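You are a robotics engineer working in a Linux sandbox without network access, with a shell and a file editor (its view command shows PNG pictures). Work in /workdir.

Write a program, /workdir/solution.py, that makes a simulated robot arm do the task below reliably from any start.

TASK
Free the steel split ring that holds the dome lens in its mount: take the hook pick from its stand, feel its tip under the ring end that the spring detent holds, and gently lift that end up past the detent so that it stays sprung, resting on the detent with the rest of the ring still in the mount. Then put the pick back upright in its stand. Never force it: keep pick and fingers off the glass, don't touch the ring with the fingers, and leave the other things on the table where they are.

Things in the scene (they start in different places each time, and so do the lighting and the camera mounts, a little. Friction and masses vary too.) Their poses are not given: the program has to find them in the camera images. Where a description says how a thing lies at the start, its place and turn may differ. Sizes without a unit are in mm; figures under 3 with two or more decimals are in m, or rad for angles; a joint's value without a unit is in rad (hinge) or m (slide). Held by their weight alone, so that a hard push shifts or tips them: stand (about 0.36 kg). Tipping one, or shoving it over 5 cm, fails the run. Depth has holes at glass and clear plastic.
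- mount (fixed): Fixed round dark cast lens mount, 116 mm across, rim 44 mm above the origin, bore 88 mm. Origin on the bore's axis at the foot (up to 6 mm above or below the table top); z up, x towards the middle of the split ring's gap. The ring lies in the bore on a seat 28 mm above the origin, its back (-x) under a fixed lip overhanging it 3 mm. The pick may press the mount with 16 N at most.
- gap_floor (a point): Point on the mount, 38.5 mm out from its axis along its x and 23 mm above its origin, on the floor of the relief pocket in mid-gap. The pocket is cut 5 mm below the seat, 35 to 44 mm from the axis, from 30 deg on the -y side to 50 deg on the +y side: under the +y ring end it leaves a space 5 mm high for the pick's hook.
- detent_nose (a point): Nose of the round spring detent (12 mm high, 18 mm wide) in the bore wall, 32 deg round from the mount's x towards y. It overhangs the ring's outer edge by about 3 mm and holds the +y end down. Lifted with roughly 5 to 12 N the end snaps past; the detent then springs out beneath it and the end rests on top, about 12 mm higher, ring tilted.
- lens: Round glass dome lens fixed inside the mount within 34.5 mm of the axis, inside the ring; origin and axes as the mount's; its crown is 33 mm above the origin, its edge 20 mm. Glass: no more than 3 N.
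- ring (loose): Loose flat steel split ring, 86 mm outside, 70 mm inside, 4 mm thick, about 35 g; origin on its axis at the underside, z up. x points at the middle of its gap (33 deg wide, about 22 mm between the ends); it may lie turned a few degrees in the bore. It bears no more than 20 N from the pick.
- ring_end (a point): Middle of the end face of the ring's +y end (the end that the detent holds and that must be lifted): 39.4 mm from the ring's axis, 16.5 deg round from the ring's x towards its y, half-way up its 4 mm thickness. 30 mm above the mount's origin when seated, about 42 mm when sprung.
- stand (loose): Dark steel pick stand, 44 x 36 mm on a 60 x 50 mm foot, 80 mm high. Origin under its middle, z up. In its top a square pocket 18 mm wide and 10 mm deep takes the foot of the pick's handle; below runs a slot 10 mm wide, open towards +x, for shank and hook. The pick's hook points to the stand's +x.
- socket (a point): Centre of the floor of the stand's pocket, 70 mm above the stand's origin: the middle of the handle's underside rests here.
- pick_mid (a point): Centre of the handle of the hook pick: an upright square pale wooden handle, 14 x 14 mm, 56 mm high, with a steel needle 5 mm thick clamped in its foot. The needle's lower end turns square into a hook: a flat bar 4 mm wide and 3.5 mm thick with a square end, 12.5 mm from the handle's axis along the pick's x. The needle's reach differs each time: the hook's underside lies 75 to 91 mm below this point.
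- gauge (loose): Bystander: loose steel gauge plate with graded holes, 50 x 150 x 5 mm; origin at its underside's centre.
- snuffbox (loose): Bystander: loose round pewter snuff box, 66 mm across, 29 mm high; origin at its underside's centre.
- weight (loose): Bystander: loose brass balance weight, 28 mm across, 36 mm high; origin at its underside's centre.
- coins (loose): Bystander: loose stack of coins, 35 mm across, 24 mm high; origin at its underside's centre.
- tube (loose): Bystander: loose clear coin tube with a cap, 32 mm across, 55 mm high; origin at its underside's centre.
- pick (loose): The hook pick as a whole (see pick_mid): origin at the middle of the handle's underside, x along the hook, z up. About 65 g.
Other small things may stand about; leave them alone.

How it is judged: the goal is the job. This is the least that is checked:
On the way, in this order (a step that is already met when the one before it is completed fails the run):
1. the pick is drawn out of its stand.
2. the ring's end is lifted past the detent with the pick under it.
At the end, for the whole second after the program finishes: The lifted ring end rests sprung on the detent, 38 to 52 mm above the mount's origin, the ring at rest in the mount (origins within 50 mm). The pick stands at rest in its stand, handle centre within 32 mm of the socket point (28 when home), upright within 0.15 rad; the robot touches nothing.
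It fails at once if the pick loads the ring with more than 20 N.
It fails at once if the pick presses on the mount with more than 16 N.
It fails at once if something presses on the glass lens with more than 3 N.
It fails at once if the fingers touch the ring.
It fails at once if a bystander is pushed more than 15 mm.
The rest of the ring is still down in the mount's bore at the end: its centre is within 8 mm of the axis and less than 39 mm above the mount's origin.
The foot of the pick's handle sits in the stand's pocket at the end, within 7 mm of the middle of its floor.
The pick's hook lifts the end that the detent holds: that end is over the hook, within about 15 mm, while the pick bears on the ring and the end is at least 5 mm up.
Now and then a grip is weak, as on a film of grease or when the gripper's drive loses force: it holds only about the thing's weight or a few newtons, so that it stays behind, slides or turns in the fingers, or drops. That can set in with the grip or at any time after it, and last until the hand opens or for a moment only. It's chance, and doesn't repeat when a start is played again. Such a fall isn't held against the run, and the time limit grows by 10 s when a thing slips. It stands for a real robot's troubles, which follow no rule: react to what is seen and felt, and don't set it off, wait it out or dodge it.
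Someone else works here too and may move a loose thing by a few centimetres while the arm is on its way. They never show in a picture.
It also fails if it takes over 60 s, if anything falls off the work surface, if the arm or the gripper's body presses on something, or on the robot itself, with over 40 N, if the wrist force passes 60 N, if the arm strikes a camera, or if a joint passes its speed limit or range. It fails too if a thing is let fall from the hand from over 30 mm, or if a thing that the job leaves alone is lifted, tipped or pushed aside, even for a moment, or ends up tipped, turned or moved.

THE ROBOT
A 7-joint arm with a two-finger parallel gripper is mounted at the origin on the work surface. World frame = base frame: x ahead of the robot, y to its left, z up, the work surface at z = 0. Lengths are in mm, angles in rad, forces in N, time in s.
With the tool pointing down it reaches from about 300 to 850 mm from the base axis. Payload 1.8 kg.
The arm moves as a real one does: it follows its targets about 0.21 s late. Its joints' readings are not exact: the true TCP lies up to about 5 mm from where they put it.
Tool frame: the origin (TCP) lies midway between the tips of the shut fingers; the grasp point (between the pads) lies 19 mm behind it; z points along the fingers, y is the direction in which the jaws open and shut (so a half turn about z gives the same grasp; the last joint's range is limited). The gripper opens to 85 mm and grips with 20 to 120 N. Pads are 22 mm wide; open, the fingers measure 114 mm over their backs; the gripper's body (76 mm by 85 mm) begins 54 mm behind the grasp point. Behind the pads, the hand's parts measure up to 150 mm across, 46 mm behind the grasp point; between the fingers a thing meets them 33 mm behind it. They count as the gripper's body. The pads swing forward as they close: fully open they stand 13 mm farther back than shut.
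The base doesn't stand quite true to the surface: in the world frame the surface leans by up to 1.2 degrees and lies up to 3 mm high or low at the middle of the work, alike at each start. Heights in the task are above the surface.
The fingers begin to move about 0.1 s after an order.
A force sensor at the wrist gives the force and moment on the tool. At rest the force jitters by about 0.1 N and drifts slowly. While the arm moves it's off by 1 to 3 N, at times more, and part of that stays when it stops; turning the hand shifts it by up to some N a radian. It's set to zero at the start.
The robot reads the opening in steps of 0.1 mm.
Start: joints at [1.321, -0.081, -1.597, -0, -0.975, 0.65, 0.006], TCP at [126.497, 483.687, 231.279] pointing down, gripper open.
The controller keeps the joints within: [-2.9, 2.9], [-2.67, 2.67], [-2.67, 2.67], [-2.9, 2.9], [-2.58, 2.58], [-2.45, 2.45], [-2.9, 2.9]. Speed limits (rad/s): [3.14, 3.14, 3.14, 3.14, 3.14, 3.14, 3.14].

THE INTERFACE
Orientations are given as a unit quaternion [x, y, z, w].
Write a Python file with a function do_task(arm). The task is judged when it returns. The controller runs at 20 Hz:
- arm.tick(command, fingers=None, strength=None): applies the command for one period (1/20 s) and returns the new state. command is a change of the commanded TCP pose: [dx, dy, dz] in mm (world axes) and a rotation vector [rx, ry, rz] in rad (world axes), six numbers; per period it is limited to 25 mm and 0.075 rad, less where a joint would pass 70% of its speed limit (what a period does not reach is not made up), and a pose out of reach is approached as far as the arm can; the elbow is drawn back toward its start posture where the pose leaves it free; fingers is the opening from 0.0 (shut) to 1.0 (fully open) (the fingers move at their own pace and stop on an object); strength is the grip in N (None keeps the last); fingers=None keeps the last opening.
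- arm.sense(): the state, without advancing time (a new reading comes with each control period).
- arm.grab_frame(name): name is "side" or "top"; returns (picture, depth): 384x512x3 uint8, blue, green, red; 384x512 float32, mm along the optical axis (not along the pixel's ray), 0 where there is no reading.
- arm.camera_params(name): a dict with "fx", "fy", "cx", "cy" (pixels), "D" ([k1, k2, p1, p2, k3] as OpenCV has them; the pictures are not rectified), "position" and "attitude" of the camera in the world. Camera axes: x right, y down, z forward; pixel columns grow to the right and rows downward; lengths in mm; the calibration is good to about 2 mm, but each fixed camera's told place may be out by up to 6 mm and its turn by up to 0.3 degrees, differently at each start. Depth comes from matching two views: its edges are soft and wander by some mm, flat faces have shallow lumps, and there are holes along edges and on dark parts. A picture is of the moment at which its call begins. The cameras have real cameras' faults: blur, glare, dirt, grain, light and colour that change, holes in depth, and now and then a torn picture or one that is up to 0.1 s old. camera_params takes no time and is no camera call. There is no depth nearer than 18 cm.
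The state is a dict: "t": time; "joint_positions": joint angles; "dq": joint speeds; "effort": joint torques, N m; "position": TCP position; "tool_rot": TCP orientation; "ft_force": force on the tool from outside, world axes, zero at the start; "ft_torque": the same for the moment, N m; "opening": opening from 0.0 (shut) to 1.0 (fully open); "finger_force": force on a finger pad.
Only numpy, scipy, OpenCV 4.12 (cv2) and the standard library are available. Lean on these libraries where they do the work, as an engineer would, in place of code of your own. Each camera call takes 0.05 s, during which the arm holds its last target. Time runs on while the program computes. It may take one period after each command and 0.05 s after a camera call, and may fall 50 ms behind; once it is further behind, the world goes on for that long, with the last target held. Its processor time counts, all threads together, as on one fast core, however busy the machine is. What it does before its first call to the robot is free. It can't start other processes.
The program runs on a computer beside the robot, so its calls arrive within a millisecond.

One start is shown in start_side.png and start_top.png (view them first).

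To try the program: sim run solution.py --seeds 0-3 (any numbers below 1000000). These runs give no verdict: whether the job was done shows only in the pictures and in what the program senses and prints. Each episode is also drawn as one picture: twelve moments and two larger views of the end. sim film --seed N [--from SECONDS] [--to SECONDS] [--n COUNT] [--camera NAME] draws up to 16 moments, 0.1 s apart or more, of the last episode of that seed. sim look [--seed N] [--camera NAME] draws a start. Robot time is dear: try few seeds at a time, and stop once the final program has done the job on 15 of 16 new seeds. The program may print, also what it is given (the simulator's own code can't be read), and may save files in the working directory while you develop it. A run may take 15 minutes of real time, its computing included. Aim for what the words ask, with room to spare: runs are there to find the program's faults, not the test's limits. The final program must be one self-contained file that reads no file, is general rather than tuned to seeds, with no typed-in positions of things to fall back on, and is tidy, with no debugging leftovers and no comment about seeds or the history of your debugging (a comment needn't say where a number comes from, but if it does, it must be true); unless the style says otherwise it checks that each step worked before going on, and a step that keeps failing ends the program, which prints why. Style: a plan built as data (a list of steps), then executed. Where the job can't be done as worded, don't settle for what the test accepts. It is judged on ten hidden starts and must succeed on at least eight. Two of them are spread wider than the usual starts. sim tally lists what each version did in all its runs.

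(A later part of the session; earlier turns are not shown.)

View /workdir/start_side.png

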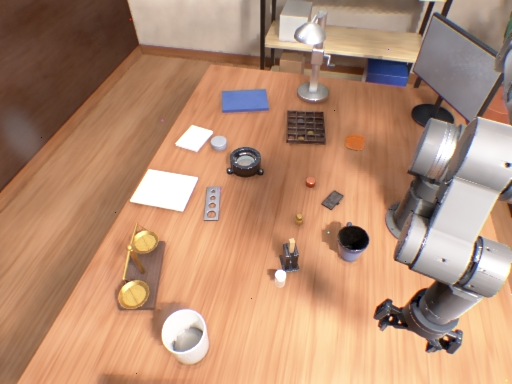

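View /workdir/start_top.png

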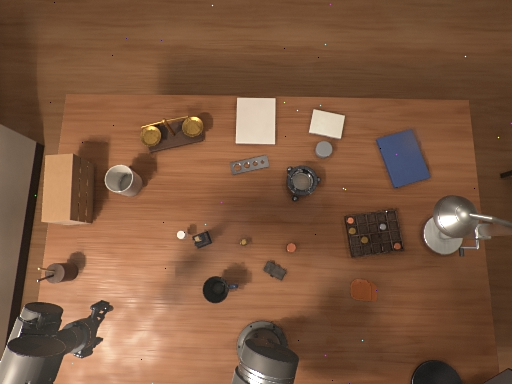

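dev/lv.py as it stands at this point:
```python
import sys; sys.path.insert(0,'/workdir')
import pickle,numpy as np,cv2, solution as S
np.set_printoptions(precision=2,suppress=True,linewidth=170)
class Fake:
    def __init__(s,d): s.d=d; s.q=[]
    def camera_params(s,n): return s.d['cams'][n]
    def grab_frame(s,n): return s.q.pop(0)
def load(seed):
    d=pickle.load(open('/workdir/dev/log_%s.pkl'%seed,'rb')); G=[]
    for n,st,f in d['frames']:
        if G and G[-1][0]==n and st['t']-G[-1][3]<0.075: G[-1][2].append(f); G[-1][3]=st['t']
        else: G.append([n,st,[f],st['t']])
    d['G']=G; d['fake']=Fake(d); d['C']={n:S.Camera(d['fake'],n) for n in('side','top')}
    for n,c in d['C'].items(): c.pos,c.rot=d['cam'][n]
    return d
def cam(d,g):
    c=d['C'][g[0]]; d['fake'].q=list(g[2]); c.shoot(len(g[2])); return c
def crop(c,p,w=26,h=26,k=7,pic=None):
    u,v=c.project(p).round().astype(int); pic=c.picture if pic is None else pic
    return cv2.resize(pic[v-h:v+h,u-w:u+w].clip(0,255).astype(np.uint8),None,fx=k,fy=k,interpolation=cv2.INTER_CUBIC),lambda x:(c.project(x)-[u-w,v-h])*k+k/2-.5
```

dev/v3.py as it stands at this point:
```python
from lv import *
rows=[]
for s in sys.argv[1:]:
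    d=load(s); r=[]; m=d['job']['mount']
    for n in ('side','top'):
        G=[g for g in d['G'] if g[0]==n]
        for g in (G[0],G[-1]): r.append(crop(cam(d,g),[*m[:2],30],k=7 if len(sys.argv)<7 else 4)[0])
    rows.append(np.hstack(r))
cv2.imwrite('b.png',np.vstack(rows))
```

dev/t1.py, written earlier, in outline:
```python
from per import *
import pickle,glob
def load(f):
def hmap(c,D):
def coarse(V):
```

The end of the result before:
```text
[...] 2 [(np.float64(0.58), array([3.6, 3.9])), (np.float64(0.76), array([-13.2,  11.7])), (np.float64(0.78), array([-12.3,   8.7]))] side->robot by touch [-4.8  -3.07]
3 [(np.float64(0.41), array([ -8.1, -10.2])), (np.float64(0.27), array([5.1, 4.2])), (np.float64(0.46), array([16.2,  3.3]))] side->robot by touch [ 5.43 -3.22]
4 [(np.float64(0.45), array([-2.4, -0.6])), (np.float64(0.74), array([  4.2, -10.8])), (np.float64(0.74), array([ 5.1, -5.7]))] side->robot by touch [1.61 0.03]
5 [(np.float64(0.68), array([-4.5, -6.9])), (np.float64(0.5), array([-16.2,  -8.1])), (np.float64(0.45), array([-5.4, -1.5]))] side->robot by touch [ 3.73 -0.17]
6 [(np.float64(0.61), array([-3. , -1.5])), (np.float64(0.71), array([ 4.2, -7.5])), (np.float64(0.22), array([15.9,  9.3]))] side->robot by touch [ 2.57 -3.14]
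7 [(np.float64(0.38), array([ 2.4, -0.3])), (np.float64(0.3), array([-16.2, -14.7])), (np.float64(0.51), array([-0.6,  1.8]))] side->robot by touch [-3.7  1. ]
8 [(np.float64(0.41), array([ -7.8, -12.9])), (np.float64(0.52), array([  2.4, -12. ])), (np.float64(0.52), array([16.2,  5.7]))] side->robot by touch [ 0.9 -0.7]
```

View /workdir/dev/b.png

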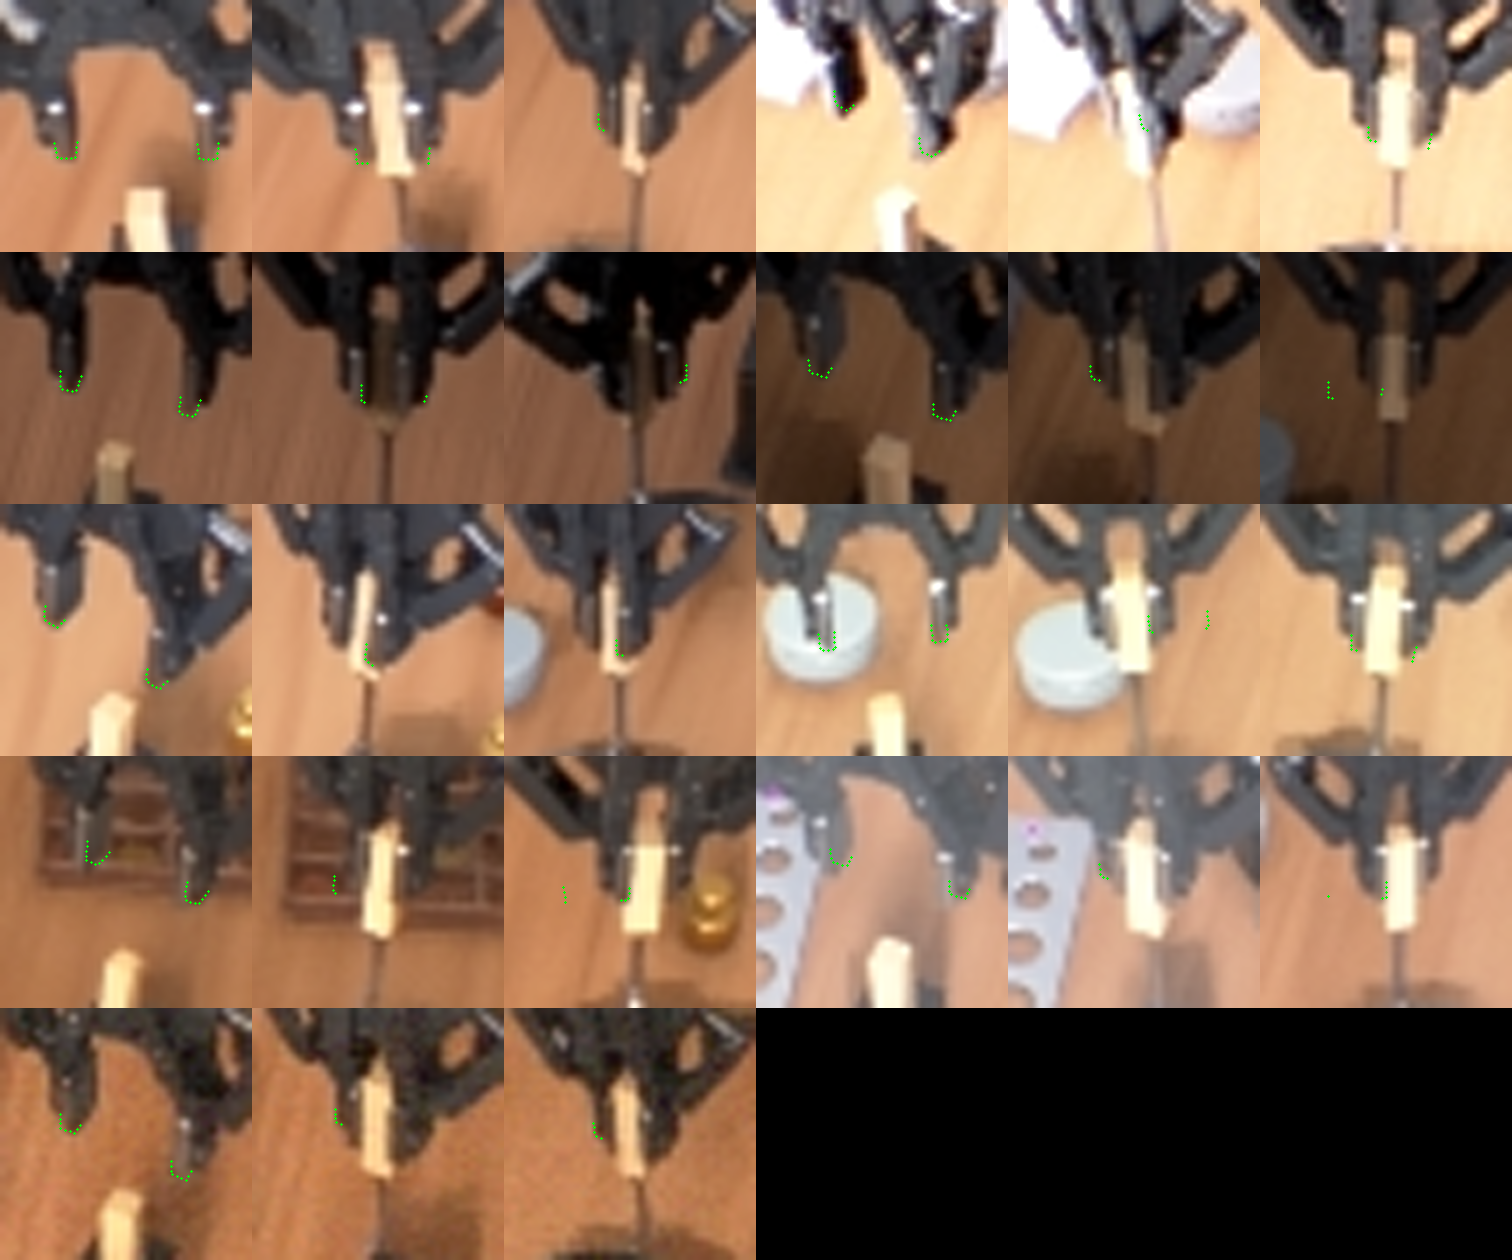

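```bash
cd /workdir/dev; cat > v6.py <<'E'
from lv import *
from scipy.spatial.transform import Rotation as R
from scipy import ndimage
def fingers(op,z,P):
    w,th,z0,wb,tb,z1,z2,L=P[:8]
    pad=S.box(w,th,z0,50)+[0,th/2,0]
    back=np.vstack([S.grid([-wb/2,wb/2],[1,th],[z1]),S.grid([-wb/2,wb/2],[1,tb],[z2,50])])
    return [(p+[0,op/2,z])*[1,s,1] for p in(pad,back) for s in(-1,1)]
class O2(S.Outline):
    def __init__(self,camera,near,k,half=45):
        self.camera = camera
        self.corner = np.maximum(camera.project(near).round().astype(int) - half, 0)
        u, v = self.corner
        patch = camera.picture[v:v + 2 * half, u:u + 2 * half]
        wood = patch[..., 2] - k * patch[..., 0]
        wood = wood / (np.percentile(wood, 60) - np.percentile(wood, 1))
        wood = cv2.resize(cv2.GaussianBlur(wood, (0, 0), 0.5), None, fx=4, fy=4,interpolation=cv2.INTER_CUBIC)
        self.slope_v, self.slope_u = np.gradient(4 * wood)
    def silhouette(s,*a):
        X,N=S.Outline.silhouette(s,*a); k=X[:,2]<s.zmax; return X[k],N[k]
def prep(d,g,k):
    c=cam(d,g); st=g[1]; p=(st['position']-d['origin'])@d['tilt']; x=R.from_quat(st['tool_rot']).apply([1,0,0])@d['tilt']; pose=np.r_[p[:2],np.arctan2(x[1],x[0])]
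    return O2(c,p,k),p,pose,st['opening']*85,c.picture.copy()
def fit(I,P,draw=False):
    O,p,pose,op,pic=I; O.zmax=p[2]+P[7]; parts=fingers(op,p[2],P)
    a=np.arange(-15,15.1,1.5); s,q=O.best(parts,pose,S.grid(a,a,[0])); a=np.arange(-3,4)*.3; s,q=O.best(parts,q,S.grid(a,a,[0]))
    im=None
    if draw:
        im,f=crop(O.camera,p+[0,0,15],18,18,8,pic); X,N=O.silhouette(parts,q,())
        for u in f(S.place(X,q)): cv2.circle(im,tuple(u.round().astype(int).tolist()),1,(0,255,0),-1)
    return s,q-pose,im
D=[load(s) for s in range(9)]
for k in (.5,0.2):
    II=[prep(d,[g for g in d['G'] if g[0]=='side'][1],k) for d in D]
    P=np.array([22,7.5,1,14,14.5,8,18,30.]); best=0
    for it in range(4):
        for i in (0,1,3,4,5,6):
            for dl in (1.5,-1.5):
                Q=P.copy(); Q[i]+=dl*(1 if it<3 else .5); s=np.mean([fit(I,Q)[0] for I in II])
                if s>best: best,P=s,Q
    print(k,P,best); ims=[]
    for n,(d,I) in enumerate(zip(D,II)):
        s,q,im=fit(I,P,1); j=d['job']; ims.append(im)
        print(n,round(s,2),-q[:2],'touch',j['centre'][:2]-j['mount'][:2]+j['side_bias'][:2],'avg cams',j['side_bias'][:2])
ims.append(ims[0]*0); cv2.imwrite('b.png',np.vstack([np.hstack(ims[:5]),np.hstack(ims[5:])]))
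E
python3 v6.py
```

View /workdir/dev/b.png

```text
0.5 [18.25  9.    1.   14.   13.    4.25 17.25 30.  ] 0.5708324895090806
0 0.6 [ 4.2 -3. ] touch [ 6.38 -2.82] avg cams [ 2.7 -0.2]
1 0.69 [ 3.3 -5.7] touch [ 1.4  -2.06] avg cams [-2.5  -0.15]
2 0.65 [-4.8 -6.3] touch [-4.8  -3.07] avg cams [-0.4  -0.75]
3 0.33 [ 8.7 10.2] touch [ 5.43 -3.22] avg cams [ 1.55 -2.7 ]
4 0.58 [ 2.1 -0.9] touch [1.61 0.03] avg cams [-2.05  3.7 ]
5 0.71 [2.7 2.4] touch [ 3.73 -0.17] avg cams [0.05 1.95]
6 0.64 [ 2.7 -0.6] touch [ 2.57 -3.14] avg cams [-0.4   0.05]
7 0.49 [-2.7 -0.3] touch [-3.7  1. ] avg cams [-3.7  1. ]
8 0.46 [4.8 3.3] touch [ 0.9 -0.7] avg cams [ 0.9 -0.7]
0.2 [18.25  6.75  1.   14.   13.75  3.5  12.75 30.  ] 0.6183385815791564
0 0.66 [ 4.8 -4.2] touch [ 6.38 -2.82] avg cams [ 2.7 -0.2]
1 0.75 [ 3.3 -6. ] touch [ 1.4  -2.06] avg cams [-2.5  -0.15]
2 0.71 [-5.1 -6.6] touch [-4.8  -3.07] avg cams [-0.4  -0.75]
3 0.3 [ 9.  10.2] touch [ 5.43 -3.22] avg cams [ 1.55 -2.7 ]
4 0.63 [ 2.1 -2.1] touch [1.61 0.03] avg cams [-2.05  3.7 ]
5 0.69 [3.6 3.6] touch [ 3.73 -0.17] avg cams [0.05 1.95]
6 0.67 [ 2.7 -0.9] touch [ 2.57 -3.14] avg cams [-0.4   0.05]
7 0.65 [-2.1 -0.9] touch [-3.7  1. ] avg cams [-3.7  1. ]
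8 0.51 [4.8 3. ] touch [ 0.9 -0.7] avg cams [ 0.9 -0.7]
```

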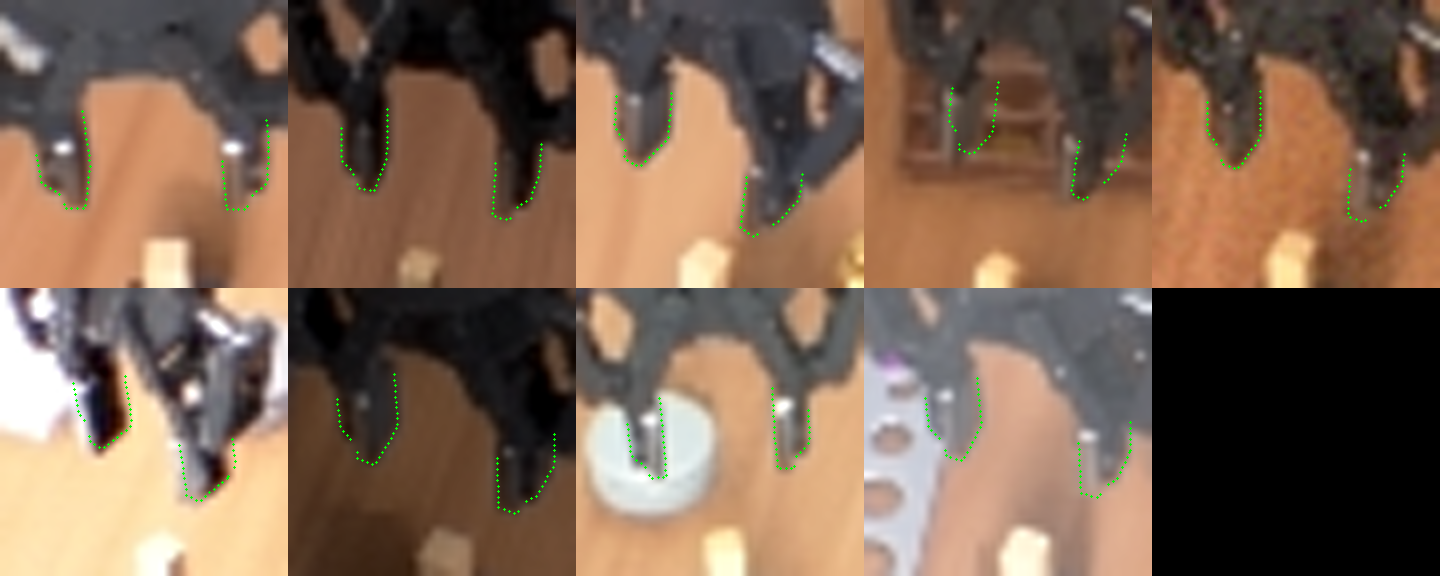

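```bash
cd /workdir/dev; cat > v7.py <<'E'
from lv import *
from scipy.spatial.transform import Rotation as R
from scipy import ndimage
def prof(d):
    r=d['rows']; g=lambda k:np.array([x[2][k] for x in r]); T=d['tilt']; j=d['job']; Z=S.rot_z(j['mount'][2])
    P=((g('position')-d['origin'])@T+75*(R.from_quat(g('tool_rot')).apply([0,0,1])@T+[0,0,1])-j['centre'])@Z
    return g('t'),P,g('ft_force')@T@Z
def ringscore(c,pose,lift):
    a=np.radians(np.r_[np.arange(-120,-21,3),np.arange(21,80,3)]); out=[]
    grey=c.picture.mean(2)
    for rise in (0,12):
        z=32+lift+rise*(1+np.cos(a))/1.96
        p=S.place(np.c_[39*np.cos(a),39*np.sin(a),z],pose)
        if rise==0:
            ray=c.pos-p; top=p+ray*((44+lift-z)/ray[:,2])[:,None]; vis=np.hypot(*(top[:,:2]-pose[:2]).T)<38
        out.append(ndimage.map_coordinates(grey,c.project(p[vis]).T[::-1],order=1))
    return (out[1]-out[0]).mean()/ (np.std(np.r_[out[0],out[1]])),vis.sum()
def needle(c,p,yaw):
    wood=c.picture[...,2]-.5*c.picture[...,0]; z=p[2]-20-np.arange(10,46,1.5); dy=np.arange(-12,12.1,.2)
    j=S.heading(yaw+np.pi/2); X=np.r_[p[:2],0]+dy[:,None,None]*j+z[None,:,None]*S.UP; uv=c.project(X)
    f=lambda du:ndimage.map_coordinates(wood,[uv[...,1],uv[...,0]+du],order=3,prefilter=False)
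    side=(f(-2)+f(2))/2; sc=((side-f(0))/np.median(wood[int(uv[0,0,1])-20:int(uv[0,0,1])+20,int(uv[0,0,0])-20:int(uv[0,0,0])+20])).mean(1)
    return round(dy[sc.argmax()],1),round(sc.max(),2)
if __name__=='__main__':
  for s in range(9):
    d=load(s); j=d['job']; t,P,F=prof(d); G=[g for g in d['G'] if g[0]=='side']
    m=(P[:,2]<39)&(P[:,0]>30)&(P[:,0]<45)&(abs(P[:,1])<9); 
    if s<7:
        i0=np.where(m&(P[:,2]<23.8))[0][-1]; f0=F[np.where(m)[0][0]+25]
        print(s,'lift',[round(-float(np.interp(z,P[i0:i0+70,2],F[i0:i0+70,2]-f0[2])),1) for z in np.arange(24,39,1)],'rim peak',round(F[(t>12)&(t<16),2].max()+.5,1))
    print('   ring',[np.round(ringscore(cam(d,g),j['mount']-[*j['side_bias'][:2],0],j.get('lift',0))[0],2).item() for g in G])
    o=[]
    for g in G[4:]:
        st=g[1]; p=(st['position']-d['origin'])@d['tilt']; x=R.from_quat(st['tool_rot']).apply([1,0,0])@d['tilt']
        o.append(tuple(map(float,needle(cam(d,g),p,np.arctan2(x[1],x[0])))))
    print('   needle',o)
E
python3 v7.py; python3 v3.py 1 2 3 4 5 6
```

View /workdir/dev/b.png

```text
0 lift [-0.1, 0.1, 0.6, 2.2, 1.9, 1.6, 1.0, 0.9, 0.7, 0.6, 0.5, 0.1, -0.1, 0.1, 0.1] rim peak 4.8
   ring [-1.559999942779541, -1.5299999713897705, -0.2800000011920929, -0.28999999165534973, -1.5399999618530273, -1.5399999618530273, 1.059999942779541, 0.7400000095367432, 0.7300000190734863]
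   needle [(3.6, 0.15000000596046448), (4.4, 0.17000000178813934), (5.4, 0.1899999976158142), (3.6, 0.1599999964237213), (-3.6, -0.0)]
1 lift [0.1, -0.2, 0.1, 0.1, 0.2, 0.2, 0.2, 0.0, -0.1, 0.1, 0.1, 0.2, -0.0, -0.1, 0.0] rim peak 4.9
   ring [-1.1399999856948853, -1.1200000047683716, -1.059999942779541, -1.0499999523162842, -1.1799999475479126, -1.2300000190734863, -1.2100000381469727, -1.4700000286102295, -1.4700000286102295, -1.4500000476837158]
   needle [(4.6, 0.23999999463558197), (1.2, 0.2800000011920929), (-12.0, 0.23000000417232513), (0.4, 0.23000000417232513), (4.4, 0.23000000417232513), (4.2, 0.2199999988079071)]
2 lift [-0.3, 0.5, 0.6, 2.1, 1.9, 1.5, 1.0, 0.8, 0.6, 0.6, 0.2, -0.1, -0.2, -0.2, 0.3] rim peak 3.8
   ring [-1.75, -1.75, -1.75, -1.75, -1.75, -1.6200000047683716, 0.9399999976158142, 0.5199999809265137, 0.5299999713897705, 0.5400000214576721]
   needle [(-1.8, 0.1899999976158142), (-6.2, 0.27000001072883606), (2.2, 0.10000000149011612), (-5.8, 0.15000000596046448), (-1.8, 0.1899999976158142), (12.0, 0.019999999552965164)]
3 lift [0.5, 0.8, 0.8, 2.3, 2.6, 1.9, 1.6, 1.3, 1.1, 1.2, 0.7, 0.3, 0.1, 0.0, 0.3] rim peak 2.9
   ring [-1.7899999618530273, -1.7999999523162842, -1.7999999523162842, -1.809999942779541, -1.7999999523162842, -1.7899999618530273, 0.6700000166893005, 0.3199999928474426, 0.25999999046325684, 0.25]
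   needle [(3.6, 0.12999999523162842), (4.8, 0.1599999964237213), (-8.4, 0.25), (4.0, 0.15000000596046448), (3.2, 0.14000000059604645), (-12.0, 0.009999999776482582)]
4 lift [0.3, 0.5, 0.7, 1.9, 2.7, 2.3, 1.5, 1.2, 1.1, 1.2, 0.8, 0.4, 0.5, 0.6, 0.5] rim peak 3.1
   ring [-1.690000057220459, -1.7000000476837158, -1.659999966621399, -1.6699999570846558, -1.690000057220459, -1.649999976158142, 0.9300000071525574, 0.5600000023841858, 0.6299999952316284, 0.6499999761581421]
   needle [(3.0, 0.14000000059604645), (0.4, 0.1899999976158142), (9.2, 0.15000000596046448), (-0.4, 0.20999999344348907), (1.8, 0.18000000715255737), (12.0, 0.05000000074505806)]
5 lift [0.4, 0.3, 0.2, 0.1, 0.2, 0.2, 0.1, 0.3, 0.1, 0.4, 0.3, 0.2, 0.3, 0.2, 0.2] rim peak 2.8
   ring [-1.6100000143051147, -1.590000033378601, -1.590000033378601, -1.590000033378601, -1.590000033378601, -1.6299999952316284, -1.6200000047683716, -1.6799999475479126, -1.649999976158142, -1.659999966621399]
   needle [(4.0, 0.10000000149011612), (4.0, 0.14000000059604645), (10.8, 0.07000000029802322), (4.4, 0.17000000178813934), (3.8, 0.07999999821186066), (8.8, 0.029999999329447746)]
6 lift [0.2, 0.6, 1.0, 2.4, 2.8, 2.0, 1.5, 1.0, 1.0, 1.0, 0.5, 0.2, 0.0, 0.1, 0.6] rim peak 4.7
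   ring [-1.7400000095367432, -1.7200000286102295, -1.7300000190734863, -1.7300000190734863, -1.7400000095367432, -1.7200000286102295, 1.4900000095367432, 1.4199999570846558, 1.440000057220459, 1.440000057220459]
   needle [(2.4, 0.1899999976158142), (1.8, 0.2199999988079071), (9.8, 0.1599999964237213), (1.2, 0.17000000178813934), (2.0, 0.20000000298023224), (-4.4, 0.009999999776482582)]
   ring [-1.8200000524520874, -1.809999942779541, -1.809999942779541, -1.809999942779541, -1.8200000524520874, -1.7999999523162842, -1.7100000381469727]
   needle [(-1.8, 0.12999999523162842), (0.2, 0.20000000298023224), (-1.4, 0.12999999523162842)]
   ring [-1.7699999809265137, -1.7599999904632568, -1.6799999475479126, -1.7300000190734863, -1.6200000047683716, -1.7699999809265137, -1.7200000286102295]
   needle [(9.2, 0.07000000029802322), (6.2, 0.18000000715255737), (8.0, 0.09000000357627869)]
```

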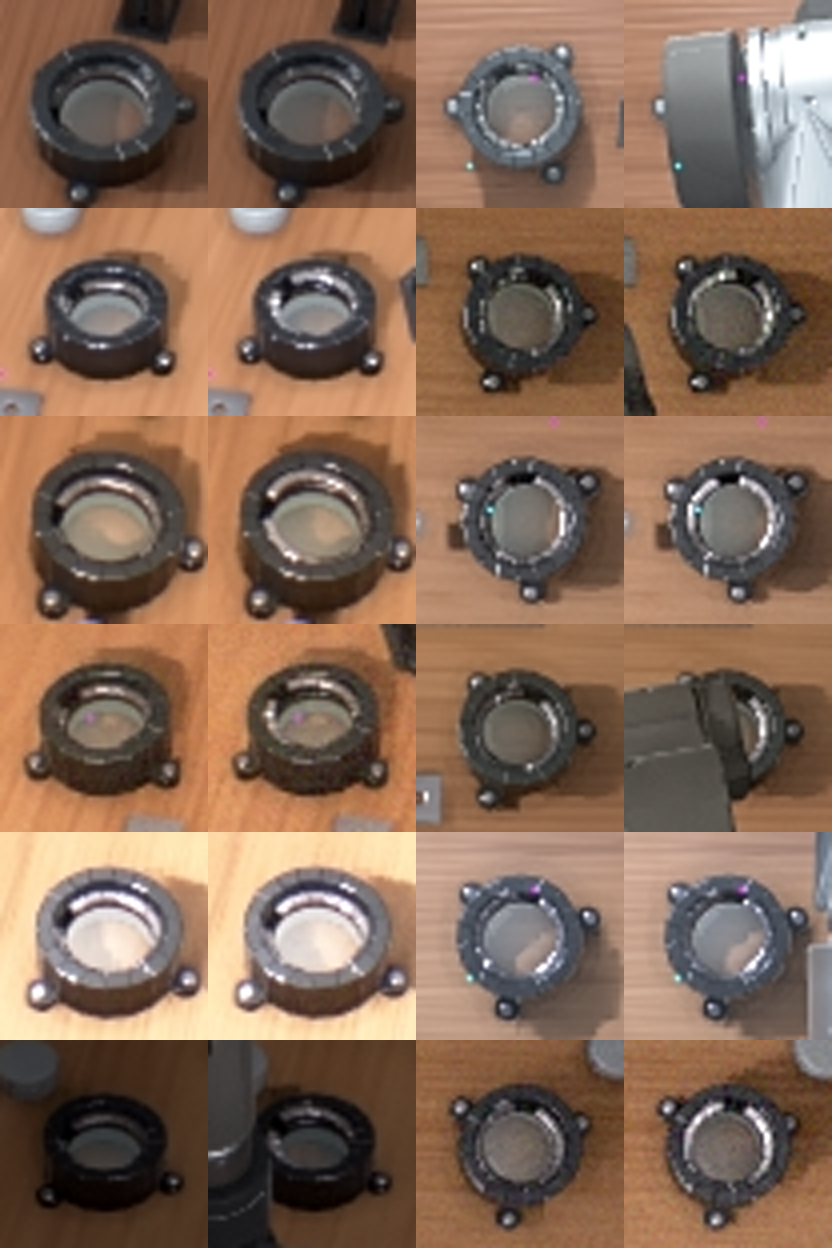

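```bash
cd /workdir/dev; cat > v8.py <<'E'
from lv import *
import t1,glob
fit=pickle.load(open('fit.pk','rb')) if 0 else None
class O3(S.Outline):
    def __init__(self,camera,near,w,half=30):
        self.camera = camera
        self.corner = np.maximum(camera.project(near).round().astype(int) - half, 0)
        u, v = self.corner
        f=camera.picture[v:v + 2 * half, u:u + 2 * half]@np.float32(w)
        f=f/(np.percentile(f,90)-np.percentile(f,10) if 0 else abs(np.median(f)))
        f = cv2.resize(cv2.GaussianBlur(f, (0, 0), 0.5), None, fx=4, fy=4,interpolation=cv2.INTER_CUBIC)
        self.slope_v, self.slope_u = np.gradient(4 * f)
def handle(c,pose,w):
    O=O3(c,[*pose[:2],100],w); a=np.arange(-2,2.1,1); o=[]
    zs=np.arange(-8,20,1.)
    for z in zs: o.append(O.best([S.box(14,14,80,126+z)],pose,S.grid([0],a,[0])[:,[1,0,2]])[0])
    return zs[np.argmax(o)].item(),round(max(o).item(),2),round((o[8]-o[18]).item(),2)
for f in sorted(glob.glob('cap_*.pkl')):
    V=t1.load(f); xy=t1.coarse(V)[1][0]; c,pic,D=V['side']; c.picture=pic
    p=S.Outline(c,[*xy,40]).search(S.STAND_SHAPE,xy,np.radians(np.arange(50,131,10)),cover=[S.HANDLE_SHAPE])[1]
    print(f,handle(c,p,[-.5,-.5,0]),handle(c,p,[0,-1,0]))
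for s in range(7):
    d=load(s); j=d['job']; G=[g for g in d['G'] if g[0]=='side']; p=j['stand']-j['side_bias']
    print(s,[handle(cam(d,g),p,[-.5,-.5,0]) for g in G[-2:]])
E
python3 v8.py
```

```text
cap_00.pkl (1.0, 0.85, 0.15) (1.0, 0.82, 0.15)
cap_01.pkl (-3.0, 0.64, 0.14) (-3.0, 0.64, 0.14)
cap_02.pkl (-2.0, 0.72, 0.17) (-2.0, 0.7, 0.16)
cap_03.pkl (-1.0, 0.9, 0.21) (-1.0, 0.89, 0.2)
cap_04.pkl (-1.0, 0.87, 0.2) (-1.0, 0.84, 0.19)
cap_05.pkl (-1.0, 0.33, 0.07) (-1.0, 0.26, 0.05)
cap_06.pkl (-2.0, 0.92, 0.21) (-2.0, 0.9, 0.22)
cap_07.pkl (-1.0, 0.7, 0.15) (-1.0, 0.67, 0.14)
cap_08.pkl (2.0, 0.81, 0.19) (2.0, 0.79, 0.18)
cap_09.pkl (-2.0, 0.63, 0.14) (-2.0, 0.63, 0.14)
cap_10.pkl (0.0, 0.85, 0.19) (0.0, 0.84, 0.19)
cap_11.pkl (2.0, 0.44, 0.08) (2.0, 0.38, 0.07)
cap_12.pkl (-1.0, 0.44, 0.13) (-1.0, 0.43, 0.12)
cap_13.pkl (-1.0, 0.63, 0.12) (-1.0, 0.63, 0.12)
cap_14.pkl (0.0, 0.78, 0.17) (0.0, 0.77, 0.16)
cap_15.pkl (-2.0, 0.53, 0.17) (-2.0, 0.53, 0.16)
cap_16.pkl (-2.0, 0.65, 0.13) (-2.0, 0.62, 0.12)
cap_17.pkl (-2.0, 0.82, 0.16) (-2.0, 0.81, 0.16)
cap_18.pkl (-2.0, 0.54, 0.09) (-2.0, 0.51, 0.09)
cap_19.pkl (-3.0, 0.67, 0.17) (-3.0, 0.65, 0.15)
0 [(5.0, 0.06, 0.0), (-5.0, 0.79, 0.1)]
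1 [(16.0, -0.1, 0.01), (19.0, -0.09, -0.01)]
2 [(18.0, -0.06, -0.03), (-1.0, 0.73, 0.16)]
3 [(19.0, -0.07, -0.01), (-1.0, 0.9, 0.2)]
4 [(14.0, -0.13, -0.02), (15.0, 0.01, -0.02)]
5 [(19.0, -0.08, -0.03), (1.0, 0.15, 0.05)]
6 [(0.0, 0.01, 0.03), (-2.0, 0.88, 0.18)]
```

```bash
cd /workdir/dev; cat > v9.py <<'E'
from lv import *
import t1,glob
from scipy import ndimage
def ev(c,D,pose):
    o=[]
    for k in (0,np.pi):
        p=pose+[0,0,k]; r=[]
        for pts in (S.grid([14,17,20],[-12,0,12],[80]).reshape(3,3,3).transpose(1,0,2),S.grid([22],[-12,0,12],np.arange(20,76,5)).reshape(3,-1,3)):
            X=S.place(pts,p); uv=np.moveaxis(c.project(X)[...,::-1],-1,0)
            g=ndimage.map_coordinates(c.picture.mean(2),uv,order=1); z=ndimage.map_coordinates(D,uv,order=0); b=np.where(z>0,z-(X-c.pos)@c.rot[:,2],0)
            g=np.median(g,1); b=np.median(b,1)
            r+=[100*((g[0]+g[2])/2-g[1])/g.mean(),b[1]-(b[0]+b[2])/2]
        o.append(r)
    return np.array(o)
np.set_printoptions(precision=0)
for f in sorted(glob.glob('cap_*.pkl')):
    V=t1.load(f); xy=t1.coarse(V)[1][0]; o=[]
    for n in V:
        c,pic,D=V[n]; c.picture=pic
        p=S.Outline(c,[*xy,40]).search(S.STAND_SHAPE,xy,np.radians(np.arange(50,131,10)),cover=[S.HANDLE_SHAPE])[1]
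        e=ev(c,D,p); o.append(e[0]); o.append(e[1])
    print(f,*o)
E
python3 v9.py
```

```text
cap_00.pkl [40. 19. -7. 24.] [-88. -54. -79. -19.] [ 34.  20. -21.  -2.] [ -1. -15.   5.  -9.]
cap_01.pkl [ -1.   1. -27.   6.] [-12. -31.   7.  -7.] [51.  8. -7. 21.] [ 5. -4. -2.  9.]
cap_02.pkl [12.  0.  7. 10.] [ 1. -2. 56. -1.] [-53.  32.  16.  16.] [  7.  -4.  -1. -11.]
cap_03.pkl [-98.   4. -19.   8.] [ -5. -20.  65. -18.] [66. 23. 46. 18.] [ 19.   3.   0. -10.]
cap_04.pkl [ 0.  7. 18.  4.] [ 6.  7. 61. -8.] [-28.  33.  13.  28.] [41. -5.  2. -5.]
cap_05.pkl [55. -5. 40. -1.] [ 33.  16.   3. -10.] [ 45.   4. -20. -12.] [-1.  2. 15. 16.]
cap_06.pkl [55.  6. -4. 12.] [-71.  -4.  13.   3.] [-82. -20.  11.  41.] [  4. -12.   5.  -6.]
cap_07.pkl [-73.  -1.  -5.  14.] [-89. -34. -94.  -3.] [61.  9. 54. 10.] [32. -7. 25. -4.]
cap_08.pkl [ 16.  10. -14.  12.] [-25.   6.  33.  -6.] [-7. 23. 10.  5.] [15. -5. -4. -3.]
cap_09.pkl [-23.  -0. -11.   7.] [-52. -24. -30.  -4.] [47. 10. 43. 13.] [ -6. -15.  37.   3.]
cap_10.pkl [ -4.   7. -26.  15.] [-75. -38. -44.  -9.] [  6.  16. -14.  21.] [-25.  -9.   2. -17.]
cap_11.pkl [30.  4. 19.  5.] [44. 11. 11. -1.] [-15.   6.   3.  46.] [ 5. -2. -0. -3.]
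cap_12.pkl [ 8. -4. 28.  3.] [ 44.   0.  63. -14.] [62. 29. 40. 24.] [-1. -9. 17.  8.]
cap_13.pkl [36. 19. 23. 21.] [-99. -65. -85.  -8.] [32. 36. -5.  6.] [-28.  -5.   4.  -5.]
cap_14.pkl [-49.   6.  17.  15.] [-126.  -43. -122.   -5.] [35. 35. 59. 14.] [-7.  1.  6.  3.]
cap_15.pkl [ -3.   7. -20.   9.] [26.  9. 33. -4.] [ 25.  22. -12.  -8.] [-12.  -1. -15.  -6.]
cap_16.pkl [-14.   6. -17.  13.] [-52. -34. -30.  -0.] [14. 15. 33. 16.] [-31.   5.  26.  -1.]
cap_17.pkl [  7.  23. -12.  20.] [-115.  -38. -109.  -12.] [-74. -39. -10.  -9.] [45. -6. -3. -1.]
cap_18.pkl [-34.   4.   5.  17.] [-57. -35. -46. -15.] [53. 10. 62.  9.] [-14. -27.  14. -23.]
cap_19.pkl [-64.  -0.  -8.  11.] [-45. -11.   9. -14.] [83.  8. 46. -0.] [ 32. -26. -13.  11.]
```

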